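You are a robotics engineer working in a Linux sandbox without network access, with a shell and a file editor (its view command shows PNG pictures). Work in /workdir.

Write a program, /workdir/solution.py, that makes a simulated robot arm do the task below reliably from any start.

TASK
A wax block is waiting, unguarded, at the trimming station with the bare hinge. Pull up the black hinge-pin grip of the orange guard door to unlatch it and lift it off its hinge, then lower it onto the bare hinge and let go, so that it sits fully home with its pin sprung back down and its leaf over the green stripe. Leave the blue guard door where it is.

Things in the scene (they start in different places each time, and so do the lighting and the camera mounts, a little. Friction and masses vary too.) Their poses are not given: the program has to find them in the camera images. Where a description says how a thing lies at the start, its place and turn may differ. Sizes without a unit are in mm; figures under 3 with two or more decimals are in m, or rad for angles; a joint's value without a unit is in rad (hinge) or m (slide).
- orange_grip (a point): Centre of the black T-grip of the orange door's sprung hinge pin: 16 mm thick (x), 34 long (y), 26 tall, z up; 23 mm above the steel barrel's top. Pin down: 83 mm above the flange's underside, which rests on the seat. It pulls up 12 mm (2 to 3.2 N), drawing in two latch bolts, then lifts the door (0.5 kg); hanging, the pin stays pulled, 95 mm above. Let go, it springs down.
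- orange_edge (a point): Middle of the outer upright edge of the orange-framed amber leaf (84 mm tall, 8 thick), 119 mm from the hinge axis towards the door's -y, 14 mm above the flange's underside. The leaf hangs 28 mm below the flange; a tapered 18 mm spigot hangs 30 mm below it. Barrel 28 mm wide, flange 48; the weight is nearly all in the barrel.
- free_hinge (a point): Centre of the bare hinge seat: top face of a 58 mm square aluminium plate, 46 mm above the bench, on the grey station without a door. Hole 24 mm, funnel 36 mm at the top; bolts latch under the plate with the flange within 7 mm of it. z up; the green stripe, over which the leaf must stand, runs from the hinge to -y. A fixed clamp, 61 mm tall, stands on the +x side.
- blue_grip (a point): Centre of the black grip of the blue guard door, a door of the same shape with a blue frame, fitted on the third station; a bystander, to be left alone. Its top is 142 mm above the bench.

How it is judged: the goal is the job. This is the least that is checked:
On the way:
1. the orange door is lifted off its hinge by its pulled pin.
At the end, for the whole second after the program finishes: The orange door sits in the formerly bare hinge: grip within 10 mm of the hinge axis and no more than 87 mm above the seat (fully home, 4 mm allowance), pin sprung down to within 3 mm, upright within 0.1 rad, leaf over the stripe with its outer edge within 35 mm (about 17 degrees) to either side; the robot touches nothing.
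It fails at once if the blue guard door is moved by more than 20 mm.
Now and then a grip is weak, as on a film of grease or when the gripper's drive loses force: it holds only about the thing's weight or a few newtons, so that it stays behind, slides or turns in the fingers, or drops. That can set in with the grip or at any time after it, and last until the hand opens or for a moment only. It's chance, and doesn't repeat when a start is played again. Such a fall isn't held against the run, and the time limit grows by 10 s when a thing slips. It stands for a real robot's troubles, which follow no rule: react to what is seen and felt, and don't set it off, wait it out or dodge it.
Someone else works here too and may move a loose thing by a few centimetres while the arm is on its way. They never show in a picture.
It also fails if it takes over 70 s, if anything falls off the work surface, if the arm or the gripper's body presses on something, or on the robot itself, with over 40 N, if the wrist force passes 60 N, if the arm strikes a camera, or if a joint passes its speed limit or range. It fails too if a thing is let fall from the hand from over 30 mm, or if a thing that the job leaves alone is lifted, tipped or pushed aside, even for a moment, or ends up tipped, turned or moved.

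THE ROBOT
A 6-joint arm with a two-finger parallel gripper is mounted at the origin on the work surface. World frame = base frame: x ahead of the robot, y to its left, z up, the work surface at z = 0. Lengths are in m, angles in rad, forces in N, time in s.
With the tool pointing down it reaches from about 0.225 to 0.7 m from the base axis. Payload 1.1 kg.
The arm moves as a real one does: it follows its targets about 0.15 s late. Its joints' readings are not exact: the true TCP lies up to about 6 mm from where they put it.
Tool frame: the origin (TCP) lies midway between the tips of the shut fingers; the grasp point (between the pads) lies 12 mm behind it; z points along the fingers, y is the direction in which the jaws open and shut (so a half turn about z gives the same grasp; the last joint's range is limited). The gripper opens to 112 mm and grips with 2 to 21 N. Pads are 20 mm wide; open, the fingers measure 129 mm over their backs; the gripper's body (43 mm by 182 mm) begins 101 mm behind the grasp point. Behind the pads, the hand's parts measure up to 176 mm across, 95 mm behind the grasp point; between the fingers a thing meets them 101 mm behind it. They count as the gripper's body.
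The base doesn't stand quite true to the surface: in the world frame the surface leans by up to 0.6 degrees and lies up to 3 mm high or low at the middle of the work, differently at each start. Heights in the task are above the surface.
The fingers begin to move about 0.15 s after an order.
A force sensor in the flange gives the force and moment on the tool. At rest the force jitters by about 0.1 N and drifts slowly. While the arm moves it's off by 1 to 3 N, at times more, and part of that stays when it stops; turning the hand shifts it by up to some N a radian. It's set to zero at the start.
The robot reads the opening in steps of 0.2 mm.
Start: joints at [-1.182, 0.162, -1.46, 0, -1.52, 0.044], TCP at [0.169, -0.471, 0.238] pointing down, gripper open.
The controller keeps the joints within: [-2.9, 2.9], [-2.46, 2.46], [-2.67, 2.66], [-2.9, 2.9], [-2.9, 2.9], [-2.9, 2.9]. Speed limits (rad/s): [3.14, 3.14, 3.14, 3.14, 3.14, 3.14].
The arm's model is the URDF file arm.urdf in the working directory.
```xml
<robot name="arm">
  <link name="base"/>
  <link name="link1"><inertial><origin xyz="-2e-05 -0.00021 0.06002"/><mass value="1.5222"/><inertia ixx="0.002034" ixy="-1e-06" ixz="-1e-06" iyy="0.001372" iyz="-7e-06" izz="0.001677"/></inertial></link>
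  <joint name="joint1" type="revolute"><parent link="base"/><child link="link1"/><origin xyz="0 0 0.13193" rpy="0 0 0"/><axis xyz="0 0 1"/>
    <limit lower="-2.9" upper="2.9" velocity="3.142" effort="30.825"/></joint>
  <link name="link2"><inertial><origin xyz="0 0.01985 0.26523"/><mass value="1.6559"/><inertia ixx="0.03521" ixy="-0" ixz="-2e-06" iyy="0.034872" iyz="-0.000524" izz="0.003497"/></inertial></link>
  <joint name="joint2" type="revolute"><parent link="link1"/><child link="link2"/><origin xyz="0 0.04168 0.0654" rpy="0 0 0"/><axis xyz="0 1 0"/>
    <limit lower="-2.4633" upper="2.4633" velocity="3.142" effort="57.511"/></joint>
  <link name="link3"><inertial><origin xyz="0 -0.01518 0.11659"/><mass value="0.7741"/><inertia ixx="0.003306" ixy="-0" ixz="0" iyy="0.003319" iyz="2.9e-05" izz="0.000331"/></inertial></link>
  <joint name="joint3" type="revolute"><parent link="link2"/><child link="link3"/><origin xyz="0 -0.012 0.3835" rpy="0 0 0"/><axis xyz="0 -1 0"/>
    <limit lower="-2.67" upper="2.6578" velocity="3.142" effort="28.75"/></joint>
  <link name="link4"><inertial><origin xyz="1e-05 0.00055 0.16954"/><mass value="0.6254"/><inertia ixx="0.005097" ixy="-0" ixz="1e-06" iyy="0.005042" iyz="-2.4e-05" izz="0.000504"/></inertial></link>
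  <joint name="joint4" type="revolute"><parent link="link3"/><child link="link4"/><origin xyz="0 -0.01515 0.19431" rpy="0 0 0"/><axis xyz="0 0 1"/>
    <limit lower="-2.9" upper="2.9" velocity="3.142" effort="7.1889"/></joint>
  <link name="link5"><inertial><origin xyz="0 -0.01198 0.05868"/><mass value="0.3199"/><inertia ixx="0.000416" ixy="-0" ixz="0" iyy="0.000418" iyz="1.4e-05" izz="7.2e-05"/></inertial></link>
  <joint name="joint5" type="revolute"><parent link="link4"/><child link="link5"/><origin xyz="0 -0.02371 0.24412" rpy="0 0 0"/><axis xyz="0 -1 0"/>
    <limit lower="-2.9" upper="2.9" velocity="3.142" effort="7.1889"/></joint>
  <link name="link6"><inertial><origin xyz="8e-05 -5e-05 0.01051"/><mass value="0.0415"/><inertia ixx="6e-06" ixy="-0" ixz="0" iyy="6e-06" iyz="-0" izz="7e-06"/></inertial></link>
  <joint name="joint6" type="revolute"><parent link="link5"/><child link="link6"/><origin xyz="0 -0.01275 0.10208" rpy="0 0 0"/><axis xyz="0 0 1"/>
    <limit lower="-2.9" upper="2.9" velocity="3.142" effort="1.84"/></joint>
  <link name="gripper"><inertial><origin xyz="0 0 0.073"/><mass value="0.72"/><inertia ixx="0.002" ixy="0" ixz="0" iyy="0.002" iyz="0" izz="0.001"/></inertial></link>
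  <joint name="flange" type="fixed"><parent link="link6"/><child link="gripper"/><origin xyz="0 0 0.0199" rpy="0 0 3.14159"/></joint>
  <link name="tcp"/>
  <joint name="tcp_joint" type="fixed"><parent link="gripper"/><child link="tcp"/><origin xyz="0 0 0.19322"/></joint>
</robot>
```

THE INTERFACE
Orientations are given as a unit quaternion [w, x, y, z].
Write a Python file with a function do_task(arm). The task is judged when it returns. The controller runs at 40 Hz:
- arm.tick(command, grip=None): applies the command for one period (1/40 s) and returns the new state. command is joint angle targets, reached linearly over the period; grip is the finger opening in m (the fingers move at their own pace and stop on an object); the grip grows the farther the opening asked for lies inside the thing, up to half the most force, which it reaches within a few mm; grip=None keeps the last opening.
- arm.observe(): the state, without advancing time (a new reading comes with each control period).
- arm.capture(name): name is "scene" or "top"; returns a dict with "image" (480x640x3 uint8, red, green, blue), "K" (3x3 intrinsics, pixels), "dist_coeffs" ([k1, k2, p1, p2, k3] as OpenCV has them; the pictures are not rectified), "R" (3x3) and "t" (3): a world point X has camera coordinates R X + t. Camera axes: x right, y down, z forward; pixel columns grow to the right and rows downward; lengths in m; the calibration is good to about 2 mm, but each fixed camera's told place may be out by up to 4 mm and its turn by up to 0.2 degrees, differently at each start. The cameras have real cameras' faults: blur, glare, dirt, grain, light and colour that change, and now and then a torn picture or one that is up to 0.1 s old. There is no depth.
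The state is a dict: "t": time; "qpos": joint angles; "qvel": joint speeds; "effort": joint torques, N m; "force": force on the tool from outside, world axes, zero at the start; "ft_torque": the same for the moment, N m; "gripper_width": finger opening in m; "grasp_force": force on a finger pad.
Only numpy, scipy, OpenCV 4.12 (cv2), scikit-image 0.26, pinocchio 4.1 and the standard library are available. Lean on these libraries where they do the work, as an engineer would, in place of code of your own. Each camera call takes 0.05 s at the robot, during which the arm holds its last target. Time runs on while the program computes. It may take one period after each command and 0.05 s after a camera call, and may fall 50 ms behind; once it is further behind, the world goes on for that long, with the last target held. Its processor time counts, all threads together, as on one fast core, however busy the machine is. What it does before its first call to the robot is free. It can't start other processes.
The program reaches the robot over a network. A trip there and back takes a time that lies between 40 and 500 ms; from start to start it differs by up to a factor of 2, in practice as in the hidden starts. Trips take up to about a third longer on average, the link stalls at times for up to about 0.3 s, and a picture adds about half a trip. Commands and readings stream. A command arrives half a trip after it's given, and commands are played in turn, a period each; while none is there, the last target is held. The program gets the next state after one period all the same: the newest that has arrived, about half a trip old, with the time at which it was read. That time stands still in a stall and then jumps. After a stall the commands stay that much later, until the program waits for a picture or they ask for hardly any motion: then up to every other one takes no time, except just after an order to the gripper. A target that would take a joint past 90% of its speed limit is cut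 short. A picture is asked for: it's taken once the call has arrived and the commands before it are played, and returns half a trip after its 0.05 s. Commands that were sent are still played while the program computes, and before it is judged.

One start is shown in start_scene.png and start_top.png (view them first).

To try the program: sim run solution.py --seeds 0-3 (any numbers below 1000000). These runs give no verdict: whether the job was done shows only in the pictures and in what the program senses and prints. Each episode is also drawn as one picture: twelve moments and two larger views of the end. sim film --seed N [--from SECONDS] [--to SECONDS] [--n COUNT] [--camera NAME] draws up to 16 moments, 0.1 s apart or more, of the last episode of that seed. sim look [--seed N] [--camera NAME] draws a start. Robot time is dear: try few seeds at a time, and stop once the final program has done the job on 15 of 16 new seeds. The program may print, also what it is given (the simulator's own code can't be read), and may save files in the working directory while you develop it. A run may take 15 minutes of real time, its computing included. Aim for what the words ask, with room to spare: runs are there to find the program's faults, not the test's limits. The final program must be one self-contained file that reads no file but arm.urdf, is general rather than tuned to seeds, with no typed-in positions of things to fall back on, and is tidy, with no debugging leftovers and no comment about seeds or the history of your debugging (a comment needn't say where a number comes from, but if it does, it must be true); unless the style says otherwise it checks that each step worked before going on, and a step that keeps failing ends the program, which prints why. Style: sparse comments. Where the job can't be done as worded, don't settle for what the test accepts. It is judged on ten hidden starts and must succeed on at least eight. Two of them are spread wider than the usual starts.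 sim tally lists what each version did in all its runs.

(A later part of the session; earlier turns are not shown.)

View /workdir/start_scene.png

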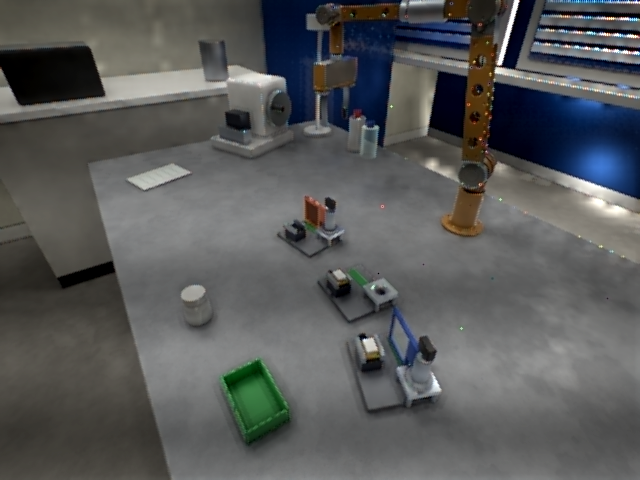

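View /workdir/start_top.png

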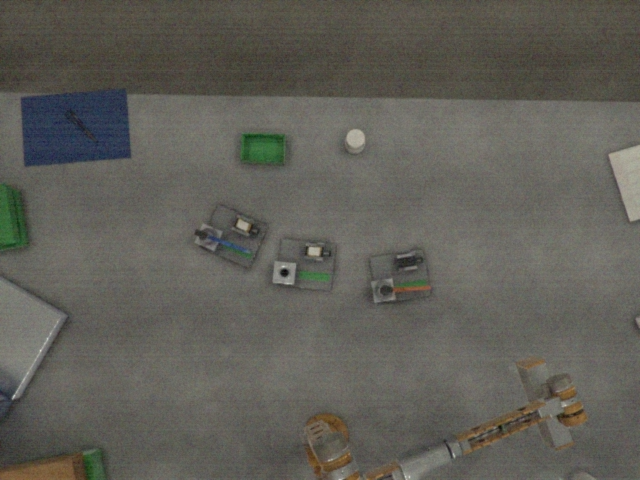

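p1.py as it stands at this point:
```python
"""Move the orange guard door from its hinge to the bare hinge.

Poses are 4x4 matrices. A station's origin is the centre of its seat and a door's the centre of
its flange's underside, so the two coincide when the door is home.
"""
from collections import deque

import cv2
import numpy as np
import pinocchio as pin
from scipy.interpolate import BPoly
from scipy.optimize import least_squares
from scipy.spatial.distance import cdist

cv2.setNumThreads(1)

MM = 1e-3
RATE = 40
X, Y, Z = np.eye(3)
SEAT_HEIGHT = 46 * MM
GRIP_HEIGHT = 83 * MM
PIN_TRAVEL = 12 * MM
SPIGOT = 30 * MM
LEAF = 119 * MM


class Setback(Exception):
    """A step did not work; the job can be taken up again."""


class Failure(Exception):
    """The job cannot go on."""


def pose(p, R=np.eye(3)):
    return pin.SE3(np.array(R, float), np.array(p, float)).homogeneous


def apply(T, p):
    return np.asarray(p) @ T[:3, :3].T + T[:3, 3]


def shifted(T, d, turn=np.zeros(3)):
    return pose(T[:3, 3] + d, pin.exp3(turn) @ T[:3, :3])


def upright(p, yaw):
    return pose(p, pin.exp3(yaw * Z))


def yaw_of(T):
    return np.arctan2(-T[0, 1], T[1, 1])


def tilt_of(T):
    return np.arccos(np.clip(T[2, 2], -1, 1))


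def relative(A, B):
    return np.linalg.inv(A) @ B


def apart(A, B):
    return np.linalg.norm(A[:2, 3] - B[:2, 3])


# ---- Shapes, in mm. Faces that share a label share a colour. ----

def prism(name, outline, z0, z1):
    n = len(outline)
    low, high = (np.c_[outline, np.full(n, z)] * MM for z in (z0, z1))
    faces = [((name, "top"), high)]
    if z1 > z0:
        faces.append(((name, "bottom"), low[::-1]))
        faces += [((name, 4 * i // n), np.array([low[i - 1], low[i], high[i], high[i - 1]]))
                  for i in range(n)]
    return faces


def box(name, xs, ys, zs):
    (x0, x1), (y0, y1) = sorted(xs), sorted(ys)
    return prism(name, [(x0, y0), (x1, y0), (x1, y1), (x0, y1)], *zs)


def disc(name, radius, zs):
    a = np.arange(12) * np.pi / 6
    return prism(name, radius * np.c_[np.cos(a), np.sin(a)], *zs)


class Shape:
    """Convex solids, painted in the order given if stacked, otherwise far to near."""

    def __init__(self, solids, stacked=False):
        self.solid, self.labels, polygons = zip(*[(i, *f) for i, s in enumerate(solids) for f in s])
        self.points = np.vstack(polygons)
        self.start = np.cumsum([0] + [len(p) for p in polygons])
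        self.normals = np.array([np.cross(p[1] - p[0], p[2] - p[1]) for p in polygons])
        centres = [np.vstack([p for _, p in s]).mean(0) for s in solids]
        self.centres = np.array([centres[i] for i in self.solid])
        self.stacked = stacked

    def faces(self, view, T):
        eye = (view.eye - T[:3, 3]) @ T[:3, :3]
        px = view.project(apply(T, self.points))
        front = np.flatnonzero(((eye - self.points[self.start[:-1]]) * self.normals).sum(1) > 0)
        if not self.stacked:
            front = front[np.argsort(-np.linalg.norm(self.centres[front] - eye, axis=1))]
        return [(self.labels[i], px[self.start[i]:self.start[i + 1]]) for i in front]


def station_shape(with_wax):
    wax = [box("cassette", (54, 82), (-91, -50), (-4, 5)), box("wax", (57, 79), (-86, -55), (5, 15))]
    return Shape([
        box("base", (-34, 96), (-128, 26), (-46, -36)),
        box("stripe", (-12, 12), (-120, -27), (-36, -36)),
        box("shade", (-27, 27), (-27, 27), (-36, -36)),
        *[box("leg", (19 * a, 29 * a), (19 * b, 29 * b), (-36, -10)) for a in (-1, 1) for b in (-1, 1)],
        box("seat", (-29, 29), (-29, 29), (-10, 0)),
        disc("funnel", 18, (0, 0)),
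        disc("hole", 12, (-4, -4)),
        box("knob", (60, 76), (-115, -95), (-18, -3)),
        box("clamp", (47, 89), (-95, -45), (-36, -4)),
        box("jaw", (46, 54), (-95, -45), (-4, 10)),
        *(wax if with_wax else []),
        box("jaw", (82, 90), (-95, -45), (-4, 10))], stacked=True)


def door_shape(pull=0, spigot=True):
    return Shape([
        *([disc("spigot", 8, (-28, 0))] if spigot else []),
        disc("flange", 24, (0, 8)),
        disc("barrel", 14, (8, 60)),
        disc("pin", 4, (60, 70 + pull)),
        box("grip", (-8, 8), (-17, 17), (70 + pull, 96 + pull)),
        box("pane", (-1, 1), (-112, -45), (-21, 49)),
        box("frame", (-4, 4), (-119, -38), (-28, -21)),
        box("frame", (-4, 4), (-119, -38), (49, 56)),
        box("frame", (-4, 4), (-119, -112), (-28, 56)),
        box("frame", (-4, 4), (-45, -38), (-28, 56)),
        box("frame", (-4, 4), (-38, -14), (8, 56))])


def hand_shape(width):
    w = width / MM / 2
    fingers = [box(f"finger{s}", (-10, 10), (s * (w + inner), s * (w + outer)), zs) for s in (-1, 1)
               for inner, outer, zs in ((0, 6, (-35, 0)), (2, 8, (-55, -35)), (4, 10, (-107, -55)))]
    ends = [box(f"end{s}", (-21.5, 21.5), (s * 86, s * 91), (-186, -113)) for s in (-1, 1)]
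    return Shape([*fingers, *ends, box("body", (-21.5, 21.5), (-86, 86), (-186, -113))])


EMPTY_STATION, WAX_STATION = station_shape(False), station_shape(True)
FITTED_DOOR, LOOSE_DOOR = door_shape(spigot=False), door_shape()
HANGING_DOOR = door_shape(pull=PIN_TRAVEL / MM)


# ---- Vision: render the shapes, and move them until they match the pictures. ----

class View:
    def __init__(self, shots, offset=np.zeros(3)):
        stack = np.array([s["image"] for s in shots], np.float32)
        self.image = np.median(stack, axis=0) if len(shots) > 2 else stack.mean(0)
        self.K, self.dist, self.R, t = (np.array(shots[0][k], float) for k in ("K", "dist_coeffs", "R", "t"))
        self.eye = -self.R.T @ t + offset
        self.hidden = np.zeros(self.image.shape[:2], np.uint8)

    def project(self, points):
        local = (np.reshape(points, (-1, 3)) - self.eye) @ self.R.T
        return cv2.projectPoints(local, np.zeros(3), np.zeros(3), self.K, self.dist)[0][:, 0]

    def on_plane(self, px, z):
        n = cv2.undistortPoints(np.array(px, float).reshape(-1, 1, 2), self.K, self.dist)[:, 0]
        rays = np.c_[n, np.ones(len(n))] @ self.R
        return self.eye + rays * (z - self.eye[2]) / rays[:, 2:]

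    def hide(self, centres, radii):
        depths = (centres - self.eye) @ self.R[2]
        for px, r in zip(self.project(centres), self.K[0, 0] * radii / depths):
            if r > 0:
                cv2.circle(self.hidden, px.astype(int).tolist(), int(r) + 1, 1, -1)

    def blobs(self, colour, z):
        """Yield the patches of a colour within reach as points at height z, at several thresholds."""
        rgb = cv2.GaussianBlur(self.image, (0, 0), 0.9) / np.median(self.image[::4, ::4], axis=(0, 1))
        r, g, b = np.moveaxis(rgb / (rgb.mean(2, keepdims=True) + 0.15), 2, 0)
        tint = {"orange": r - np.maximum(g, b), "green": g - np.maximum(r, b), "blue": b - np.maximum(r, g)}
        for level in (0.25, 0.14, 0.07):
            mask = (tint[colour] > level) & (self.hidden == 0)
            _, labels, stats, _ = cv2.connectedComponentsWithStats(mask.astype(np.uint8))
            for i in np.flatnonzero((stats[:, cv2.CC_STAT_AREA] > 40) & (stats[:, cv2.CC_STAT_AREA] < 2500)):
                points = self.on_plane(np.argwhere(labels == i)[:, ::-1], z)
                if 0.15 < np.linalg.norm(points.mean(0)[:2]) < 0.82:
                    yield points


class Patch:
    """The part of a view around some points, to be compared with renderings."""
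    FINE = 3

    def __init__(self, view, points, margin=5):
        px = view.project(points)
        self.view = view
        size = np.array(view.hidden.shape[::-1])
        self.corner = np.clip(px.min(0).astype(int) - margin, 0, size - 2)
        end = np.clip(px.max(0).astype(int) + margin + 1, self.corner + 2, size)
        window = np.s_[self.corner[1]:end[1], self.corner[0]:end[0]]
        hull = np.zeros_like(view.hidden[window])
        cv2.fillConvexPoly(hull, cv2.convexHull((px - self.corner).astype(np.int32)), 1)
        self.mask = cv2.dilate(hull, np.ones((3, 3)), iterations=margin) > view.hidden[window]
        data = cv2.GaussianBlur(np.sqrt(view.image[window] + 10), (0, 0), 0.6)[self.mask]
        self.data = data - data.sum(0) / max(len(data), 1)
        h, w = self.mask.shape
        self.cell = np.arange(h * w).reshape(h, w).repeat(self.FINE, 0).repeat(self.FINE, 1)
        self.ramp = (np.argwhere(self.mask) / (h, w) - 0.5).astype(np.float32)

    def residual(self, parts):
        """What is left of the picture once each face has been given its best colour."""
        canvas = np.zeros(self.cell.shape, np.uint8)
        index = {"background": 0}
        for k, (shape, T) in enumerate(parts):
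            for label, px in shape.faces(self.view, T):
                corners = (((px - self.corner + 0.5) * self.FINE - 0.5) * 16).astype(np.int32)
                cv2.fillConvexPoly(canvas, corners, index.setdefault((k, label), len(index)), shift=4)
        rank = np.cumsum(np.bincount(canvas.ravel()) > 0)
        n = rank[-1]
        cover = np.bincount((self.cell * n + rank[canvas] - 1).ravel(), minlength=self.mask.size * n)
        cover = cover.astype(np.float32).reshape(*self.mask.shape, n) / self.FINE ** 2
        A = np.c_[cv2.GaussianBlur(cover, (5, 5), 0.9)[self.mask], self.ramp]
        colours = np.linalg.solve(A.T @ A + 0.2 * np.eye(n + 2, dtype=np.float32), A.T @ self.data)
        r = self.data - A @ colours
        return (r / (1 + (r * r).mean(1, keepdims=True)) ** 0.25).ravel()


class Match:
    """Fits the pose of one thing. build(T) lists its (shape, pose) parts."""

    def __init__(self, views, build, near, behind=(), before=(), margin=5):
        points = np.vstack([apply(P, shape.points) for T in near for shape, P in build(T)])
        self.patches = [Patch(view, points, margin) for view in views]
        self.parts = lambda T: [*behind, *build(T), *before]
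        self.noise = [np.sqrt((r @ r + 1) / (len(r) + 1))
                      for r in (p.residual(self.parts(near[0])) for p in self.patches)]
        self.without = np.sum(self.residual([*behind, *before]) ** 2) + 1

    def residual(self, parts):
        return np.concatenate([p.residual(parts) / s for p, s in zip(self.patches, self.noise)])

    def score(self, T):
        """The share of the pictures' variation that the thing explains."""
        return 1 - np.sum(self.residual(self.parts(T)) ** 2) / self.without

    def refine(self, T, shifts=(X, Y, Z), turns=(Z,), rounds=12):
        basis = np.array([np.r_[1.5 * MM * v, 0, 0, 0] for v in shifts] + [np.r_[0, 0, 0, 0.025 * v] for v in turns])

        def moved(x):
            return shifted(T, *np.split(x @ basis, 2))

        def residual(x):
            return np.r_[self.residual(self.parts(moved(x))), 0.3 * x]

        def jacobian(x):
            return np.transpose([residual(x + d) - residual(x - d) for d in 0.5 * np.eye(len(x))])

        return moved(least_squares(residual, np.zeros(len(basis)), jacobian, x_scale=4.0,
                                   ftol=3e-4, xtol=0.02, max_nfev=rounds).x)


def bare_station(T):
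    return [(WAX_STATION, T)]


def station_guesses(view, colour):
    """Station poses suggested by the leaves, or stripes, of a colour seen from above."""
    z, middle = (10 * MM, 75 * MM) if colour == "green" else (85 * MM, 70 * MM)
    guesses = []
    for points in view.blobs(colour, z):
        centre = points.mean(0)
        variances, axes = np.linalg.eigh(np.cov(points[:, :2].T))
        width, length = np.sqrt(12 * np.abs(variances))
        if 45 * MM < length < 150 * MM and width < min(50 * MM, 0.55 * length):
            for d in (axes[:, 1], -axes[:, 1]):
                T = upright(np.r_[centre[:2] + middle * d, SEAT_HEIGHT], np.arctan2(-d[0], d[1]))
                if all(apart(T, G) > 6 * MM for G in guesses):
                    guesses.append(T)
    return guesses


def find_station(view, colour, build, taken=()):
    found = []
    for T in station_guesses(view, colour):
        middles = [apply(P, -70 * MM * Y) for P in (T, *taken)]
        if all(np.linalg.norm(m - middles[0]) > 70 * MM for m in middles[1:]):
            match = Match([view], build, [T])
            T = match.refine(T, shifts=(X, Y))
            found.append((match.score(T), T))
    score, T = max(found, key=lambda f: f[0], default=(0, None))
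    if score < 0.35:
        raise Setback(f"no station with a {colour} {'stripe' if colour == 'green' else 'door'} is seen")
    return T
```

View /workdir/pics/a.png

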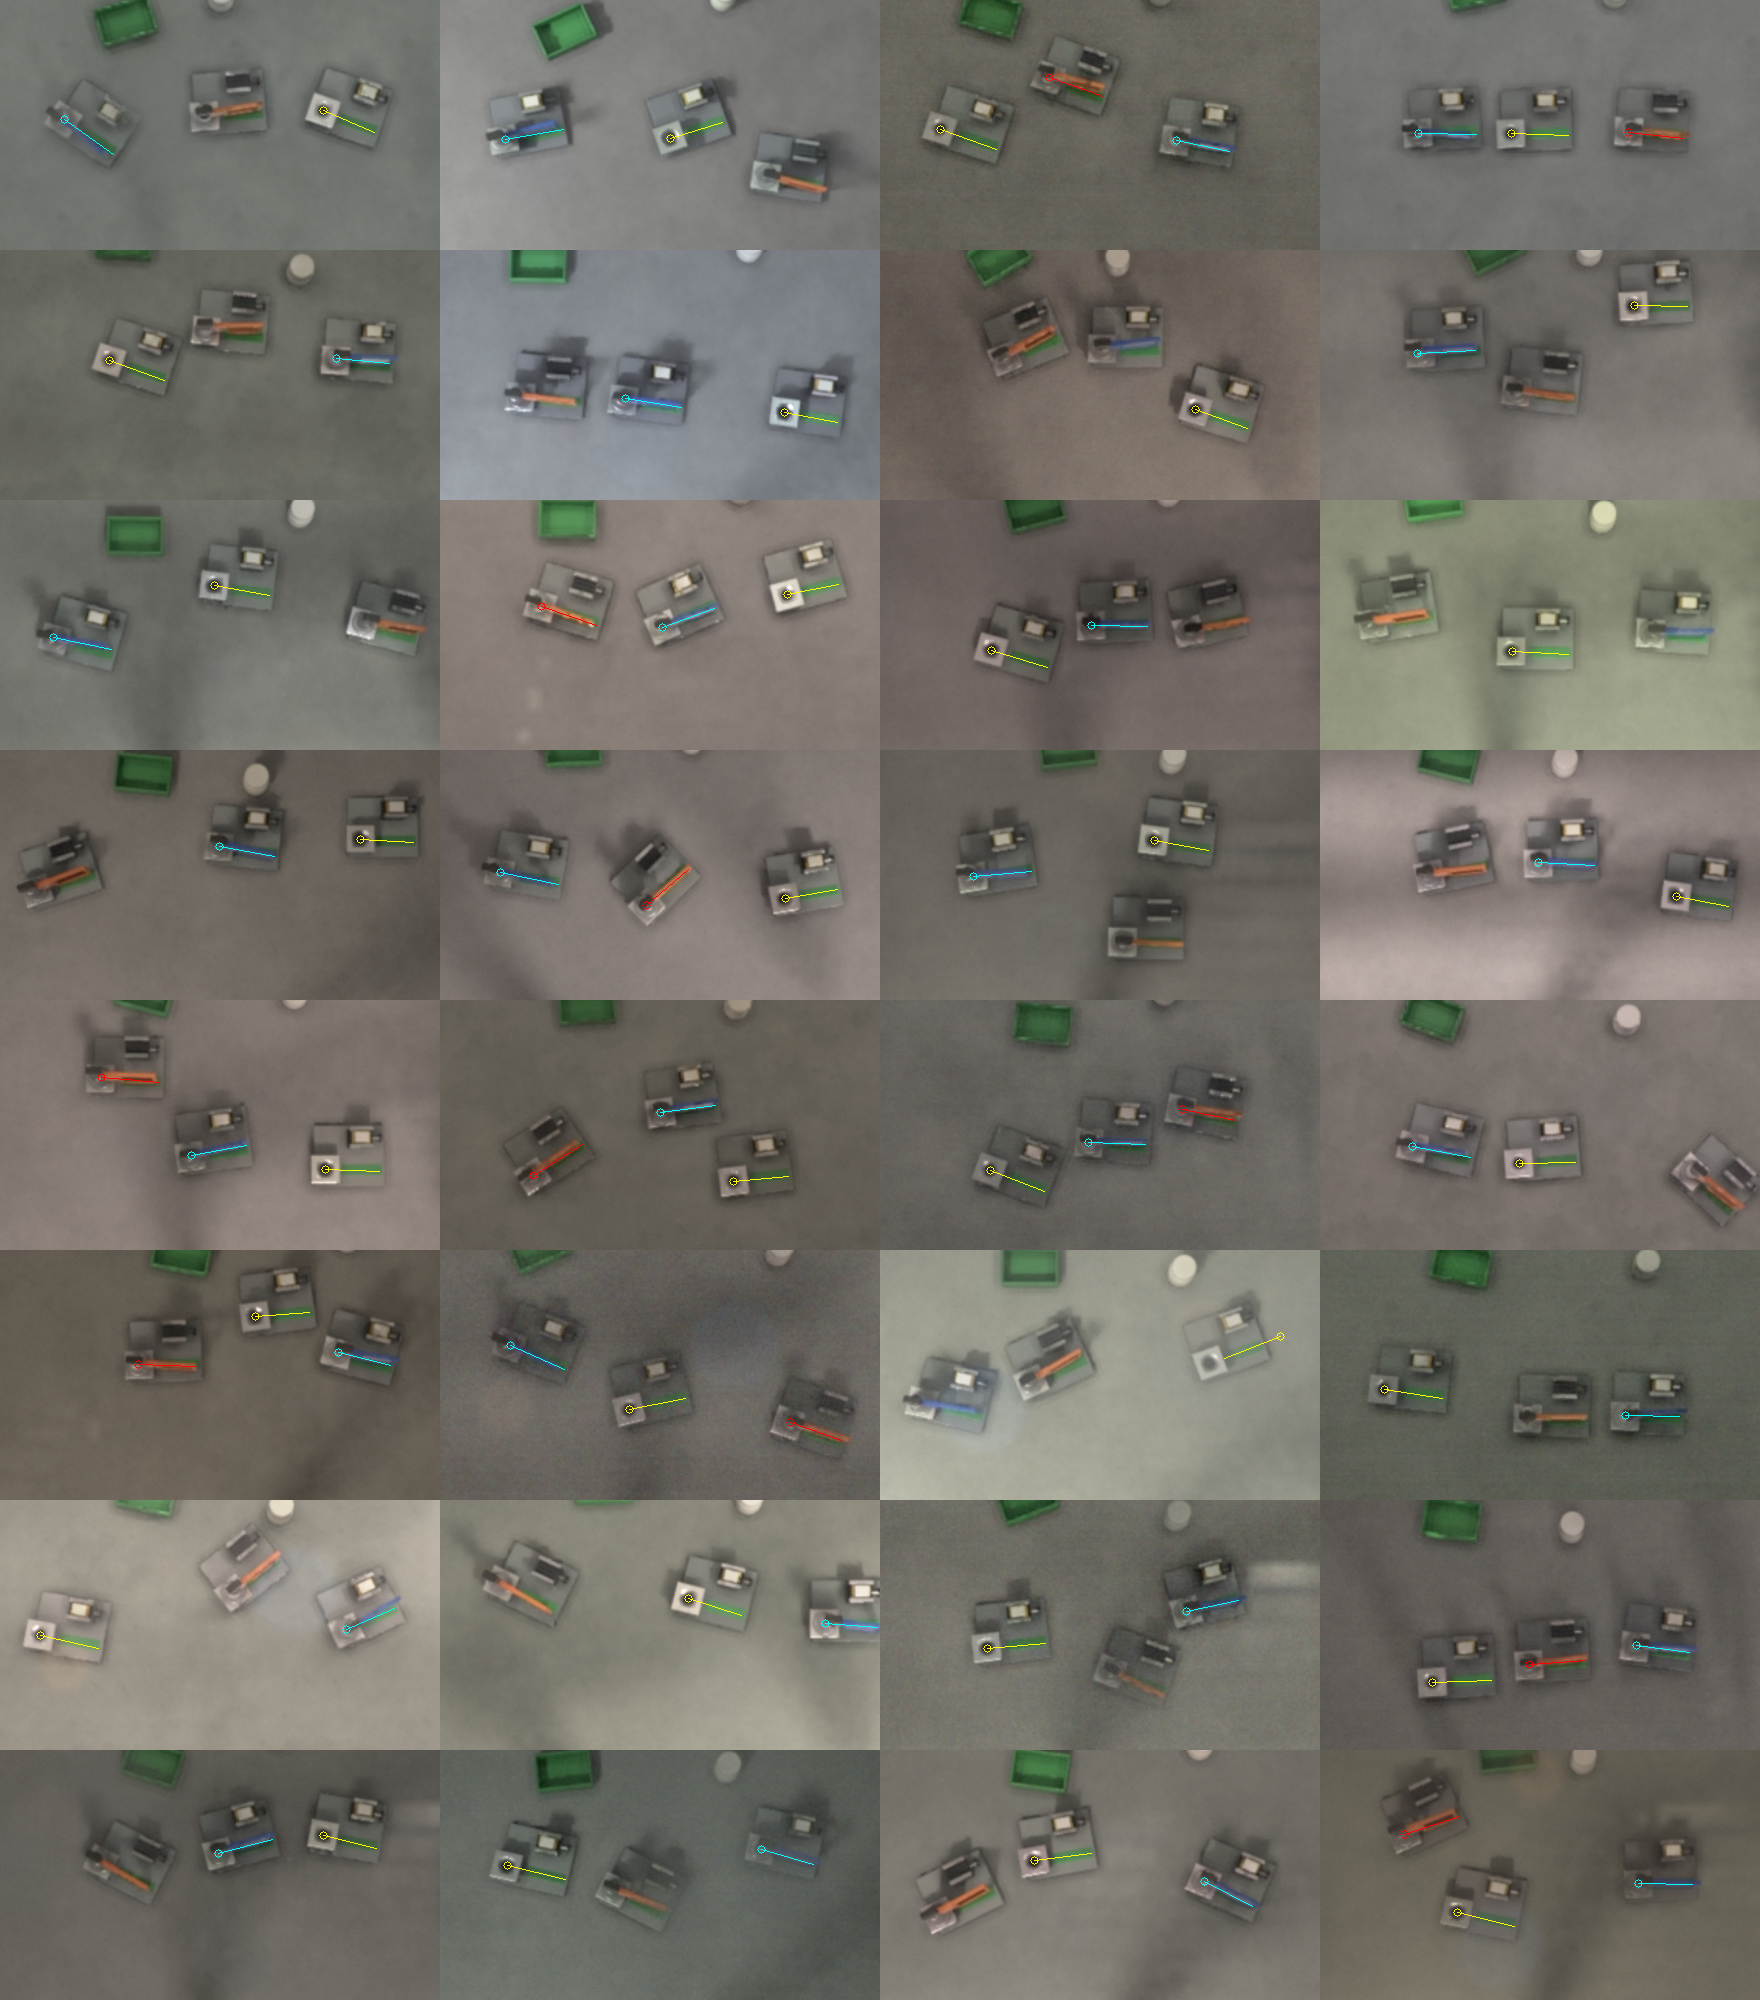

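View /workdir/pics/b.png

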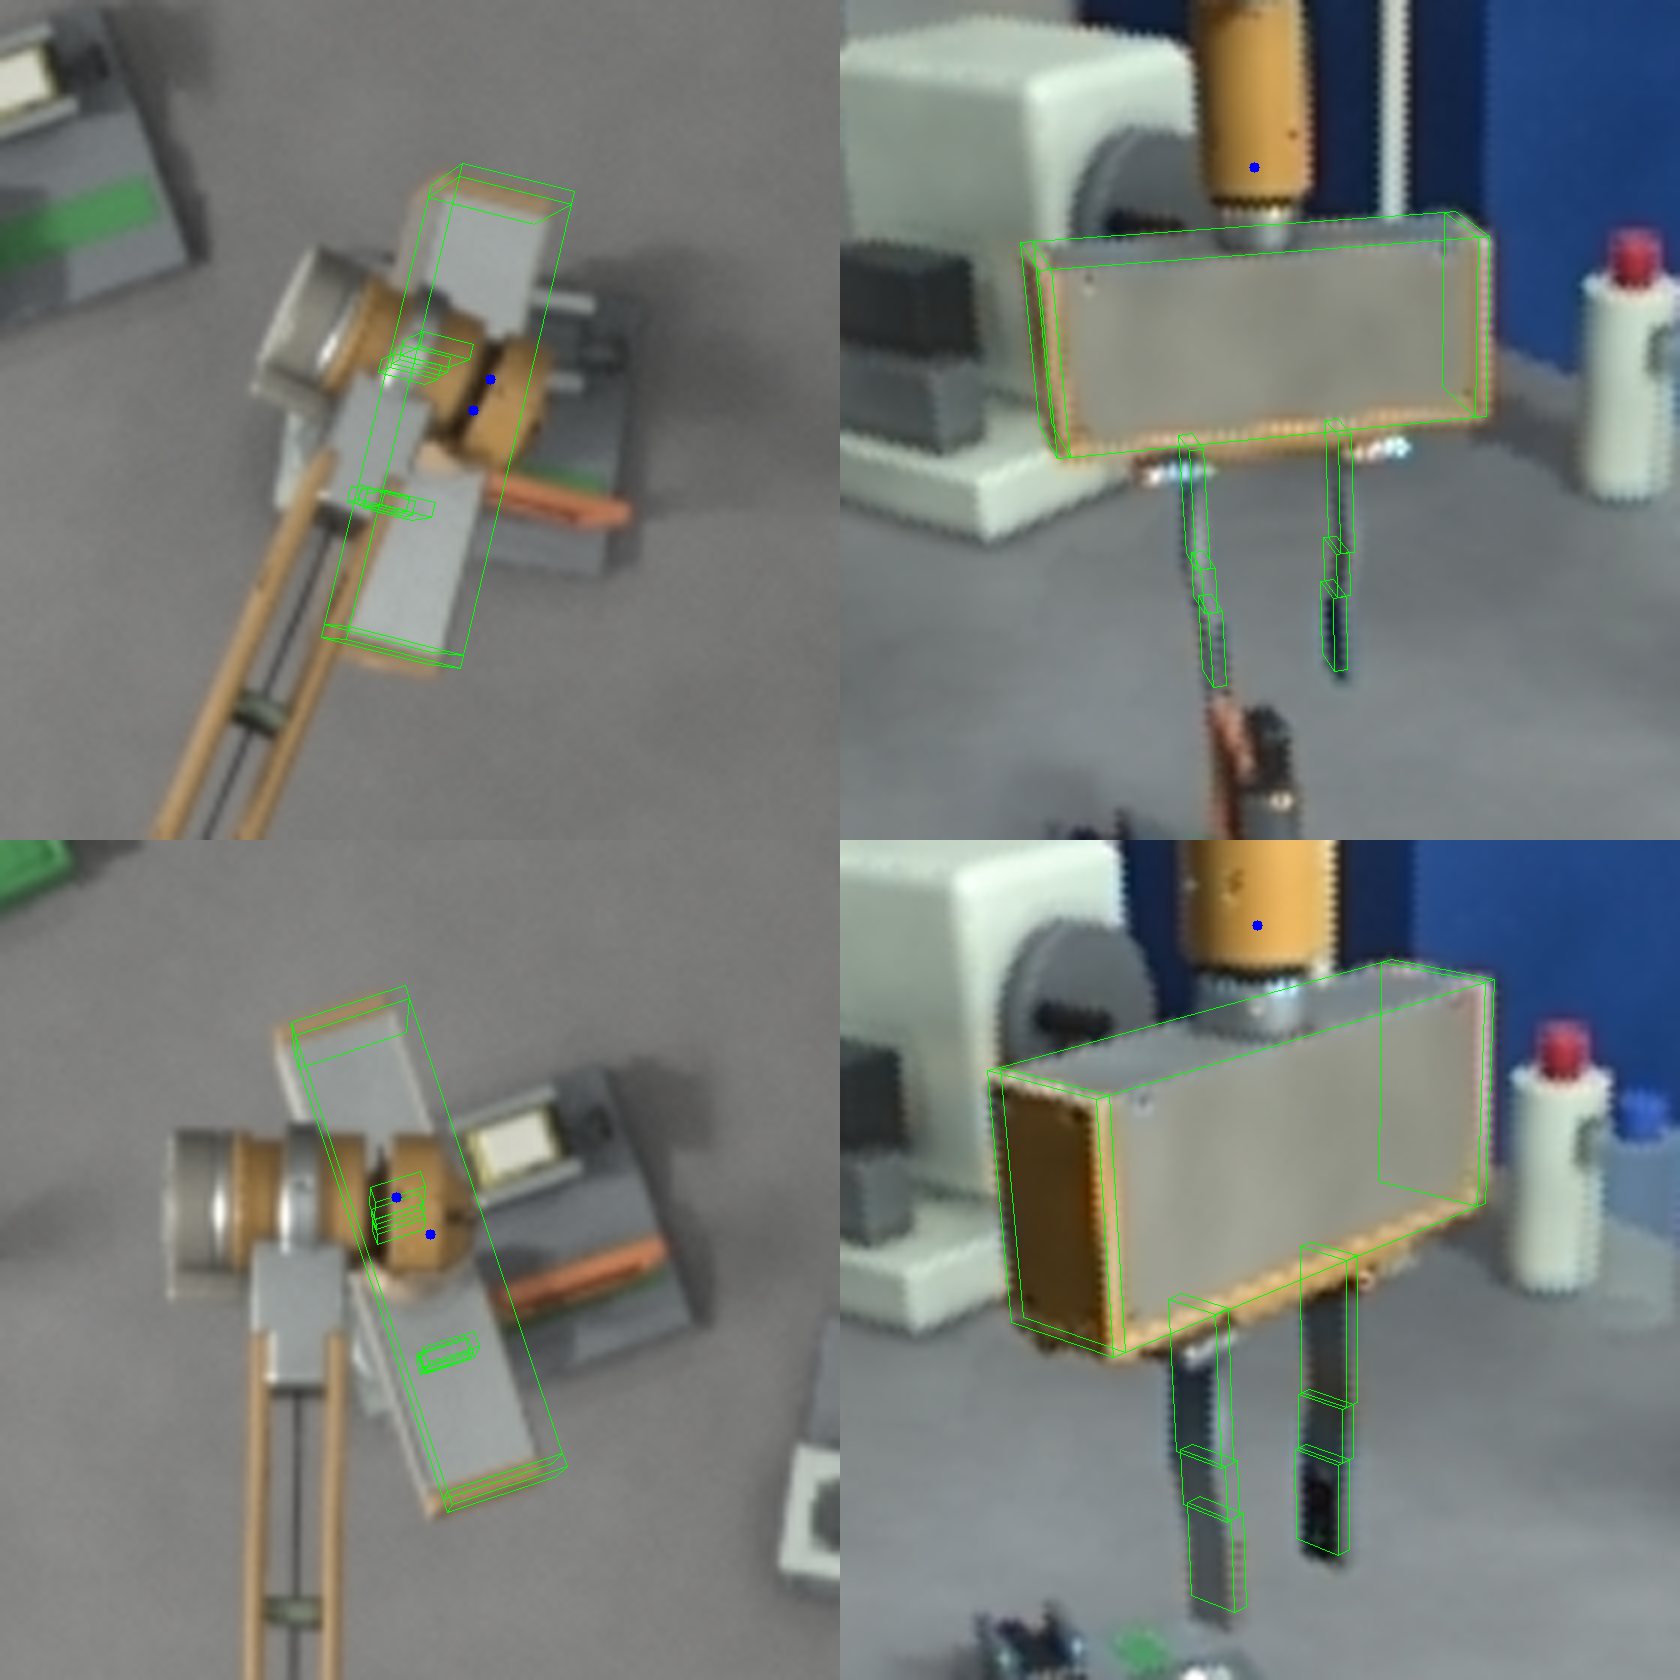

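```bash
cd /workdir; python3 - <<'E'
s=open('p1.py').read()
a=s.index('def hand_shape'); b=s.index('EMPTY_STATION, WAX')
s=s[:a]+'''def finger_shape(width):
    w = width / MM / 2
    return Shape([box(f"finger{s}", (-10, 10), (s * (w + inner), s * (w + outer)), zs) for s in (-1, 1)
                  for inner, outer, zs in ((0, 5, (-35, 0)), (2, 7, (-55, -35)), (4, 9, (-107, -55)))])


HAND_BODY = Shape([*[box(f"end{s}", (-21.5, 21.5), (s * 86, s * 91), (-186, -113)) for s in (-1, 1)],
                   box("sole", (-21.5, 21.5), (-86, 86), (-119, -113)),
                   box("body", (-21.5, 21.5), (-86, 86), (-186, -119))])
'''+s[b:]
s=s.replace('''        rgb = cv2.GaussianBlur(self.image, (0, 0), 0.9) / np.median(self.image[::4, ::4], axis=(0, 1))
''','''        bench = cv2.medianBlur(cv2.pyrDown(self.image.astype(np.uint8)), 41)
        rgb = cv2.GaussianBlur(self.image, (0, 0), 0.9) / (cv2.pyrUp(bench) + np.float32(1))
''')
s=s.replace('''                if 0.15 < np.linalg.norm(points.mean(0)[:2]) < 0.82:
''','''                x, y, _ = points.mean(0)
                if x > 0.1 and np.hypot(x, y) < 0.82:
''')
s=s.replace('''        self.ramp = (np.argwhere(self.mask) / (h, w) - 0.5).astype(np.float32)
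''','''        v, u = (np.argwhere(self.mask) / (h, w) - 0.5).astype(np.float32).T
        self.shading = np.c_[u, v, u * u, u * v, v * v]
''').replace('self.ramp]','self.shading]').replace('np.eye(n + 2,','np.eye(A.shape[1],')
a=s.index('def bare_station'); b=s.index('def station_guesses')
s=s[:a]+'''def rigid(*shapes):
    return lambda T: [(shape, T) for shape in shapes]


'''+s[b:]
a=s.index('def find_station')
s=s[:a]+'''def find_station(views, colour, build, taken=()):
    def fit(view, T):
        match = Match([view], build, [T])
        T = match.refine(T, shifts=(X, Y), rounds=8)
        return match.score(T), T

    top, scene = views
    middle = pose(-70 * MM * Y)
    guesses = [T for T in station_guesses(top, colour) if all(apart(T @ middle, P @ middle) > 70 * MM for P in taken)]
    guesses.sort(key=lambda T: -Match(views, build, [T]).score(T))
    found = []
    for T in guesses[:3]:
        score, T = fit(top, T)
        if all(apart(T, P) > 10 * MM for _, P in found):
            found.append((score + fit(scene, T)[0], T))
    score, T = max(found, key=lambda f: f[0], default=(0, None))
    if score < 0.55:
        raise Setback(f"the station with the {colour} {'stripe' if colour == 'green' else 'door'} is not seen")
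    return T


def camera_offset(view, build, hand):
    """The shift of a camera that makes it see the hand where the joints put it."""
    ray = (hand[:3, 3] - view.eye) / np.linalg.norm(hand[:3, 3] - view.eye)
    u, v = np.linalg.svd(ray[None])[2][1:]
    match = Match([view], build, [hand])
    grid = np.arange(-8, 9, 4) * MM
    seen = max((shifted(hand, a * u + b * v) for a in grid for b in grid), key=match.score)
    match = Match([view], build, [seen], margin=3)
    seen = match.refine(seen, shifts=(u, v), turns=())
    offset = hand[:3, 3] - seen[:3, 3]
    return offset if match.score(seen) > 0.15 and np.linalg.norm(offset) < 18 * MM else None
'''
open('p1.py','w').write(s)
E
cat > p2.py <<'E'


# ---- The arm. ----

def ease(u):
    return u * u * (3 - 2 * u)


def between(A, B, u):
    return shifted(A, u * (B[:3, 3] - A[:3, 3]), u * pin.log3(B[:3, :3] @ A[:3, :3].T))


class Robot:
    def __init__(self, arm):
        self.model = pin.buildModelFromUrdf("arm.urdf")
        self.data = self.model.createData()
        self.tcp = self.model.getFrameId("tcp")
        self.arm = arm
        self.states = deque([arm.observe()], maxlen=6)
        self.q = np.array(self.states[-1]["qpos"])

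    def fk(self, q):
        pin.framesForwardKinematics(self.model, self.data, np.asarray(q))
        return self.data.oMf[self.tcp].homogeneous

    def ik(self, T, q):
        for _ in range(60):
            now = self.fk(q)
            error = np.r_[T[:3, 3] - now[:3, 3], pin.log3(T[:3, :3] @ now[:3, :3].T)]
            if np.abs(error).max() < 2e-5:
                return q if np.all(np.abs(q) < self.model.upperPositionLimit - 0.04) else None
            J = pin.computeFrameJacobian(self.model, self.data, q, self.tcp, pin.LOCAL_WORLD_ALIGNED)
            step = J.T @ np.linalg.solve(J @ J.T + 1e-5 * np.eye(6), error)
            q = q + step / max(1, np.abs(step).max() / 0.3)
        return None

    def posture(self, T):
        """Elbow-up joint angles for a hand pose, or None."""
        bearing = np.arctan2(T[1, 3], T[0, 3])
        q = np.array([bearing, 0.3, -1.5, 0, -1.34, 0])
        jaws = T[:3, 1] @ self.fk(q)[:3, :3]
        q[5] = np.arctan2(-jaws[0], jaws[1])
        return self.ik(T, q)

    @property
    def target(self):
        return self.fk(self.q)

    @property
    def hand(self):
        return self.fk(self.states[-1]["qpos"])

    @property
    def width(self):
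        return self.states[-1]["gripper_width"]

    def force(self, samples=6):
        return np.mean([s["force"] for s in self.states][-samples:], axis=0)

    def spheres(self):
        """Centres and radii that cover the arm up to the flange."""
        self.fk(self.states[-1]["qpos"])
        links = [(1, (0, 0, -0.13), (0, 0, 0.07), 0.07), (2, (0, 0, 0), (0, 0, 0.38), 0.075),
                 (3, (0, -0.015, 0), (0, -0.015, 0.19), 0.045), (4, (0, 0, 0), (0, 0, 0.24), 0.035),
                 (5, (0, -0.012, 0), (0, 0.06, 0), 0.045), (6, (0, 0, -0.1), (0, 0, 0.01), 0.032)]
        centres = [apply(self.data.oMi[j].homogeneous, np.linspace(a, b, 10)) for j, a, b, _ in links]
        return np.vstack(centres), np.repeat([link[3] for link in links], 10)

    def tick(self, grip=None):
        self.states.append(self.arm.tick(self.q, grip))

    def play(self, joints, stop=None):
        """Returns False if stop() cut the motion short."""
        for self.q in joints:
            self.tick()
            if stop and stop():
                return False
        return True

    def plan(self, path, seconds, q=None):
        """Joint targets along path(0..1), or None if the arm cannot follow it."""
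        joints = [self.q if q is None else q]
        for u in np.linspace(0, 1, int(seconds * RATE) + 2)[1:]:
            joints.append(self.ik(path(ease(u)), joints[-1]))
            if joints[-1] is None:
                return None
        haste = np.abs(np.diff(joints, axis=0)).max() * RATE / 2.0
        if haste > 1:
            return self.plan(path, 1.1 * haste * seconds, q) if haste * seconds < 6 else None
        return joints[1:]

    def follow(self, path, seconds, stop=None):
        joints = self.plan(path, seconds)
        if joints is None:
            raise Setback("the move is out of the arm's reach")
        return self.play(joints, stop)

    def move(self, T, speed=0.12, stop=None):
        start = self.target
        step = relative(start, T)
        seconds = max(np.linalg.norm(step[:3, 3]) / speed, np.linalg.norm(pin.log3(step[:3, :3])), 0.3)
        return self.follow(lambda u: between(start, T, u), seconds, stop)

    def swing(self, q):
        seconds = max(np.abs(q - self.q).max() / 1.3, abs(q[0] - self.q[0]) / 0.8, 0.7)
        self.play(self.q + np.outer(ease(np.linspace(0, 1, int(seconds * RATE))), q - self.q))

    def settle(self, stop=None):
        for i in range(int(1.2 * RATE)):
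            self.tick()
            if stop and stop():
                return False
            first, last = self.states[0], self.states[-1]
            still = last["t"] - first["t"] > 0.08 and np.abs(last["qpos"] - first["qpos"]).max() < 0.002
            if i >= 12 and still and np.abs(last["qpos"] - self.q).max() < 0.012:
                break
        return True

    def grip(self, width):
        before = self.width
        for i in range(2 * RATE):
            self.tick(width)
            first, last = self.states[0], self.states[-1]
            begun = abs(self.width - before) > 2 * MM or abs(self.width - width) < MM or i > RATE
            if begun and last["t"] - first["t"] > 0.08 and abs(self.width - first["gripper_width"]) < 0.5 * MM:
                break
E
cat > p3.py <<'E'


# ---- The job. ----

OPENING = 52 * MM
# The hand in the door's frame, closing across the grip's thickness with the tips 6 mm above the barrel.
GRASP = pose(66 * MM * Z, np.transpose([-Y, -X, -Z]))
HALF_TURN = upright(np.zeros(3), np.pi)
CLEAR_OF_CLAMPS = 58 * MM
CLEAR_OF_DOORS = 145 * MM


def leaf_line(door):
    return apply(door, np.outer(np.linspace(-LEAF, 20 * MM, 8), Y))[:, :2]


class Job:
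    def __init__(self, arm):
        self.robot = Robot(arm)
        self.parked = self.robot.q
        self.offsets = {"top": np.zeros(3), "scene": np.zeros(3)}
        self.source = self.hinge = self.blue = self.door = None
        self.held = None  # the hanging door in the hand's frame
        self.thickness = None
        self.overview = None

    # Looking.

    def shoot(self, count):
        return {name: [self.robot.arm.capture(name) for _ in range(count)] for name in self.offsets}, self.robot.spheres()

    def views(self, pictures):
        shots, arm = pictures
        views = [View(shots[name], offset) for name, offset in self.offsets.items()]
        for view in views:
            view.hide(*arm)
        return views

    def hand_parts(self):
        return rigid(finger_shape(self.robot.width), HAND_BODY)

    def scenery(self):
        return [(EMPTY_STATION, self.source), (WAX_STATION, self.hinge),
                (WAX_STATION, self.blue), (FITTED_DOOR, self.blue)]

    def door_match(self, views, shape, near):
        return Match(views, rigid(shape), near, self.scenery(), self.hand_parts()(self.robot.hand))

    def survey(self):
        self.overview = self.shoot(2)
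        views = self.views(self.overview)
        self.source = self.door = find_station(views, "orange", rigid(EMPTY_STATION, FITTED_DOOR))
        self.blue = find_station(views, "blue", rigid(WAX_STATION, FITTED_DOOR), [self.source])
        self.hinge = find_station(views, "green", rigid(WAX_STATION), [self.source, self.blue])

    def register(self, pictures):
        for name, shots in pictures[0].items():
            view = View(shots)
            view.hide(*pictures[1])
            offset = camera_offset(view, self.hand_parts(), self.robot.hand)
            if offset is not None:
                self.offsets[name] = offset

    def triangulate(self):
        views = self.views(self.overview)
        match = Match(views, rigid(EMPTY_STATION, FITTED_DOOR), [self.source], margin=8)
        self.source = match.refine(self.source)
        self.hinge = Match(views, rigid(WAX_STATION), [self.hinge], margin=8).refine(self.hinge)
        self.door = Match(views, rigid(FITTED_DOOR), [self.source], self.scenery()).refine(self.source, shifts=(X, Y))

    # Handling.

    def lost(self):
        return self.robot.width < self.thickness - 5 * MM

    def guard(self, limit):
        before = self.robot.force()
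        return lambda: np.linalg.norm(self.robot.force(2) - before) > limit

    def take(self):
        robot = self.robot
        robot.tick(OPENING)
        robot.swing(robot.posture(shifted(self.door @ GRASP, 70 * MM * Z)))
        robot.settle()
        pictures = self.shoot(2)
        self.register(pictures)
        self.triangulate()
        match = self.door_match(self.views(pictures), FITTED_DOOR, [self.door])
        seen = match.refine(self.door, shifts=(X, Y))
        dbg('off', self.offsets['top'], self.offsets['scene']); dbg('src', self.source, 'door', relative(self.source, self.door), 'hinge', self.hinge, 'blue', self.blue); dbg('recheck', relative(self.door, seen), match.score(seen))
        grasp = self.door @ GRASP
        robot.move(shifted(grasp, 40 * MM * Z))
        if not robot.move(grasp, 0.05, self.guard(8)):
            raise Setback("the fingers met something on the way down")
        robot.settle()
        empty = robot.force()
        robot.grip(0)
        self.thickness = robot.width
        dbg('closed', robot.width * 1e3, (robot.force() - empty) * MM)
        if abs(robot.width - 16 * MM) > 3 * MM:
            raise Setback("the fingers did not close on the grip")
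        robot.move(shifted(grasp, (PIN_TRAVEL + 12 * MM) * Z), 0.03, self.lost)
        robot.settle(self.lost)
        dbg('weight', robot.width * 1e3, (robot.force() - empty) * MM)
        if self.lost() or empty[2] - robot.force()[2] < 3.3:
            raise Setback("the door stayed behind")
        self.held = relative(shifted(grasp, PIN_TRAVEL * Z), self.door)
        robot.move(shifted(grasp, (PIN_TRAVEL + CLEAR_OF_CLAMPS) * Z), 0.08, self.lost)

    def route(self, start, end):
        """A low path for the door, bent towards the robot as far as it takes to give the blue door room."""
        a, b = start[:3, 3], end[:3, 3]
        inward = -(a + b) * (1, 1, 0) / np.linalg.norm((a + b)[:2])

        def room(door):
            return cdist(leaf_line(door), leaf_line(self.blue)).min()

        wanted = min(room(start) - 8 * MM, room(end) - 8 * MM, 90 * MM)
        for bend in np.arange(0, 0.4, 0.02):
            curve = BPoly(np.array([a, a + bend * inward, b + bend * inward, b])[:, None], [0, 1])

            def path(u):
                return pose(curve(u), between(start, end, u)[:3, :3])

            doors = [path(u) for u in np.linspace(0, 1, 40)]
            if all(room(T) > wanted and np.linalg.norm(T[:2, 3]) > 0.25 for T in doors):
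                return path, sum(map(apart, doors, doors[1:]))
        raise Failure("there is no way past the blue door")

    def carry(self):
        robot = self.robot
        path, length = self.route(robot.target @ self.held, shifted(self.hinge, CLEAR_OF_CLAMPS * Z))
        dbg('route', length)
        hand = np.linalg.inv(self.held)
        if not (robot.follow(lambda u: path(u) @ hand, 0.7 + length / 0.3, self.lost) and robot.settle(self.lost)):
            raise Setback("the door slipped out on the way")

    def hang(self):
        robot = self.robot
        views = self.views(self.shoot(1))
        door = robot.hand @ self.held
        match = self.door_match(views, HANGING_DOOR, [door])
        seen = match.refine(door, turns=(robot.hand[:3, 1], Z))
        m2 = Match(views, rigid(WAX_STATION), [self.hinge], before=[(FITTED_DOOR, self.blue), (HANGING_DOOR, seen), *self.hand_parts()(robot.hand)])
        hinge = m2.refine(self.hinge)
        dbg('held', relative(door, seen), match.score(seen), 'hinge', relative(self.hinge, hinge), m2.score(hinge))
        home = self.hinge @ np.linalg.inv(self.held)
        hanging = robot.force()
        def pressed():
            return robot.force(2)[2] - hanging[2] > 6.5
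        robot.move(shifted(home, 36 * MM * Z), 0.06, pressed)
        ok = robot.move(shifted(home, -10 * MM * Z), 0.025, pressed)
        robot.settle()
        dbg('lowered', ok, robot.hand[:3, 3] - home[:3, 3], (robot.force() - hanging) * MM, robot.width * 1e3)
        robot.grip(OPENING)
        robot.move(shifted(robot.target, 70 * MM * Z))
        robot.settle()
        views = self.views(self.shoot(2))
        match = self.door_match(views, FITTED_DOOR, [self.hinge])
        seen = match.refine(self.hinge, turns=(X, Y, Z))
        dbg('final', relative(self.hinge, seen), match.score(seen))


def do_task(arm):
    job = Job(arm)
    try:
        job.survey(); job.take(); job.carry(); job.hang()
    except Setback as e:
        print(e); job.robot.settle(); job.robot.grip(OPENING); job.robot.swing(job.parked); job.robot.settle(); job.shoot(2)
E
cat > dev.py <<'E'

import pickle as _pk
_A=[None]
def _f(a):
    if isinstance(a,np.ndarray):
        if a.shape==(4,4): return '(%.1f %.1f %.1f|%.1f %.1f %.1f)'%(*a[:3,3]*1e3,*np.degrees(pin.log3(a[:3,:3])))
        return '['+' '.join('%.1f'%v for v in a*1e3)+']'
    return '%.2f'%a if isinstance(a,(float,np.floating)) else str(a)
def dbg(*a): print('%.1f'%(_A[0].observe()['t'] if _A[0] else 0),*map(_f,a))
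class _Rec:
    def __init__(s,arm): s.a=arm; s.log=[]; s.pics=[]
    def observe(s): return s.a.observe()
    def tick(s,q,g=None):
        r=s.a.tick(q,g); s.log.append(dict(r,qc=np.array(q),g=g)); return r
    def capture(s,n):
        c=s.a.capture(n); s.pics.append((n,c,s.a.observe())); return c
_do=do_task
def do_task(arm):
    r=_Rec(arm); _A[0]=r
    try: _do(r)
    finally:
        k='%05d'%(abs(r.pics[0][1]['t'][0])*1e5); print('log',k); _pk.dump((r.log,r.pics),open('data/r%s.pkl'%k,'wb'))
E
cat p1.py p2.py p3.py dev.py > run.py; sim run run.py --seeds 0-7
```

```text
seed 0: ran (22.77 s, 3.65 s of it while the program computed)
  peaks (forces smoothed over 0.04 s; joint_speed as a share of its limit): {'wrist_N': 5.83, 'joint_speed': 0.46}
  printed:
    7.4 off [-3.5 -1.1 -0.5] [2.9 1.2 -3.4]
    7.4 src (576.5 -3.5 46.8|0.0 0.0 6.1) door (0.3 0.8 0.0|0.0 0.0 1.6) hinge (584.4 -248.6 47.3|0.0 -0.0 -21.0) blue (573.5 291.8 46.0|0.0 -0.0 -36.2)
    7.4 recheck (0.2 0.1 0.0|0.0 0.0 0.3) 0.69
    9.8 closed 16.12 [-0.1 -0.1 2.2]
    11.0 weight 15.92 [0.3 0.1 -6.0]
    11.6 route 0.25
    15.1 held (-1.3 -0.7 -1.8|3.2 -0.0 -0.1) 0.65 hinge (0.6 -1.8 -2.1|0.0 -0.0 -0.6) 0.66
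    17.7 lowered True [0.4 -0.3 -9.3] [-0.4 -0.4 2.2] 15.92
    21.4 final (-1.6 2.2 -1.7|-0.3 -0.3 -0.2) 0.69
    log 02468
seed 1: ran (23.73 s, 4.45 s of it while the program computed)
  peaks (forces smoothed over 0.04 s; joint_speed as a share of its limit): {'wrist_N': 6.3, 'joint_speed': 0.62}
  printed:
    7.8 off [3.6 -7.9 1.3] [-1.3 -0.8 3.1]
    7.8 src (450.1 -246.4 46.2|0.0 -0.0 -13.7) door (0.4 0.4 0.0|0.0 -0.0 -1.9) hinge (534.8 -48.6 45.3|0.0 0.0 16.8) blue (535.3 305.8 46.0|0.0 0.0 12.4)
    7.8 recheck (0.9 -0.2 0.0|0.0 -0.0 -1.1) 0.77
    10.2 closed 15.92 [1.2 -0.7 0.1]
    11.5 weight 15.92 [0.8 -0.7 -6.1]
    12.1 route 0.21
    15.5 held (-1.3 2.1 1.3|1.2 0.0 -0.9) 0.70 hinge (-1.0 -2.7 -0.6|0.0 0.0 0.6) 0.61
    18.2 lowered True [0.3 -0.0 -9.3] [-0.0 -0.2 3.2] 15.92
    22.3 final (-1.1 2.9 2.2|0.8 0.5 -0.9) 0.61
    log 00345
seed 2: ran (17.45 s, 3.1 s of it while the program computed)
  peaks (forces smoothed over 0.04 s; joint_speed as a share of its limit): {'wrist_N': 1.79, 'joint_speed': 0.58}
  printed:
    8.5 off [-6.0 -1.0 -1.2] [2.4 -3.2 2.3]
    8.5 src (656.8 72.0 40.4|0.0 -0.0 -16.7) door (0.9 1.6 0.0|0.0 0.0 3.4) hinge (543.8 300.8 43.7|0.0 -0.0 -17.9) blue (532.8 -193.3 46.0|0.0 -0.0 -9.1)
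    8.5 recheck (0.3 -0.6 0.0|0.0 -0.0 -0.1) 0.56
    11.0 closed 27.06 [-0.0 0.3 0.3]
    the fingers did not close on the grip
    log 03668
seed 3: ran (23.22 s, 4.16 s of it while the program computed)
  peaks (forces smoothed over 0.04 s; joint_speed as a share of its limit): {'wrist_N': 7.12, 'joint_speed': 0.56}
  printed:
    7.9 off [-0.2 0.9 -0.1] [3.0 -1.9 0.8]
    7.9 src (531.9 -194.9 40.7|0.0 -0.0 -4.5) door (1.3 0.4 0.0|0.0 -0.0 -1.1) hinge (521.0 55.0 40.9|0.0 0.0 0.7) blue (516.2 251.4 46.0|0.0 0.0 0.6)
    7.9 recheck (-0.0 0.0 0.0|0.0 -0.0 -0.0) 0.78
    10.4 closed 15.92 [-1.2 0.0 6.8]
    11.7 weight 15.92 [0.0 0.2 -5.5]
    12.3 route 0.25
    15.4 held (0.7 1.0 -0.3|0.3 -0.0 -0.4) 0.65 hinge (-0.1 -1.0 -0.7|0.0 0.0 0.4) 0.69
    18.0 lowered True [0.1 0.0 -9.4] [0.1 0.3 3.2] 15.92
    21.8 final (1.5 0.8 0.1|-0.1 -0.1 -1.7) 0.75
    log 01296
seed 4: ran (17.14 s, 2.48 s of it while the program computed)
  peaks (forces smoothed over 0.04 s; joint_speed as a share of its limit): {'wrist_N': 4.94, 'joint_speed': 0.51}
  printed:
    8.1 off [-0.1 0.1 -0.0] [1.6 -0.2 -0.7]
    8.1 src (661.3 15.1 43.7|0.0 -0.0 -1.9) door (1.5 1.1 0.0|0.0 0.0 2.2) hinge (593.7 221.1 43.3|0.0 -0.0 -19.1) blue (600.6 -257.4 46.0|0.0 -0.0 -2.0)
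    8.1 recheck (1.0 -1.4 0.0|0.0 -0.0 -0.3) 0.66
    10.6 closed 26.67 [0.1 0.2 0.7]
    the fingers did not close on the grip
    log 01548
seed 5: ran (13.8 s, 2.28 s of it while the program computed)
  peaks (forces smoothed over 0.04 s; joint_speed as a share of its limit): {'wrist_N': 0.99, 'joint_speed': 0.18}
  printed:
    5.9 off [2.9 0.3 -0.5] [1.2 0.7 -3.7]
    5.9 src (195.2 -465.6 50.2|0.0 0.0 18.0) door (-1.3 -2.1 0.0|0.0 0.0 1.6) hinge (469.6 -288.8 41.4|0.0 -0.0 -10.4) blue (497.8 44.2 46.0|0.0 -0.0 -8.9)
    5.9 recheck (0.7 2.3 0.0|0.0 0.0 1.4) 0.28
    8.4 closed 0.40 [-0.0 0.2 -0.1]
    the fingers did not close on the grip
    log 01780
seed 6: ran (29.23 s, 4.59 s of it while the program computed)
  peaks (forces smoothed over 0.04 s; joint_speed as a share of its limit): {'wrist_N': 6.56, 'joint_speed': 0.49}
  printed:
    10.0 off [2.8 1.6 0.7] [-0.6 1.8 -0.2]
    10.0 src (567.1 393.8 45.9|0.0 -0.0 -10.3) door (0.2 0.7 0.0|0.0 -0.0 -2.9) hinge (662.3 -287.0 46.2|0.0 -0.0 -5.7) blue (556.2 41.4 46.0|0.0 0.0 10.9)
    10.0 recheck (-0.1 -0.3 0.0|0.0 0.0 0.1) 0.64
    12.5 closed 15.92 [0.3 0.1 6.3]
    13.9 weight 15.92 [-0.2 -0.1 -5.2]
    14.5 route 0.85
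    20.5 held (-1.5 -0.4 -0.7|1.7 0.0 0.6) 0.72 hinge (1.4 0.3 1.0|0.0 0.0 1.0) 0.55
    23.2 lowered True [0.4 0.2 -7.2] [-0.3 0.1 2.8] 15.92
    27.8 final (6.2 0.7 -3.2|-0.6 -2.3 -2.2) 0.73
    log 03778
seed 7: ran (23.83 s, 3.69 s of it while the program computed)
  peaks (forces smoothed over 0.04 s; joint_speed as a share of its limit): {'wrist_N': 5.64, 'joint_speed': 0.47}
  printed:
    7.6 off [1.4 -0.4 0.2] [2.1 -0.2 -1.2]
    7.6 src (573.5 -31.9 45.4|0.0 0.0 3.6) door (0.1 0.7 0.0|0.0 0.0 2.4) hinge (484.7 -224.4 44.8|0.0 -0.0 -13.0) blue (532.4 297.5 46.0|0.0 -0.0 -15.9)
    7.6 recheck (0.6 0.1 0.0|0.0 -0.0 -0.0) 0.70
    10.0 closed 16.12 [-0.2 -0.1 4.0]
    11.3 weight 15.92 [0.0 -0.4 -5.2]
    11.9 route 0.21
    15.6 held (0.1 0.7 0.7|-0.4 -0.0 -0.5) 0.64 hinge (-0.4 2.2 0.3|0.0 0.0 0.6) 0.76
    18.3 lowered True [-0.0 -0.1 -9.5] [0.4 0.5 2.5] 15.92
    22.4 final (-0.3 1.8 -1.8|-0.0 -0.2 -0.8) 0.80
    log 01848
seed 0 drawn, picture: /workdir/pics/film_15_0.png
seed 1 drawn, picture: /workdir/pics/film_15_1.png
seed 2 drawn, picture: /workdir/pics/film_15_2.png
seed 3 drawn, picture: /workdir/pics/film_15_3.png
seed 4 drawn, picture: /workdir/pics/film_15_4.png
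seed 5 drawn, picture: /workdir/pics/film_15_5.png
seed 6 drawn, picture: /workdir/pics/film_15_6.png
seed 7 drawn, picture: /workdir/pics/film_15_7.png
8 run
```

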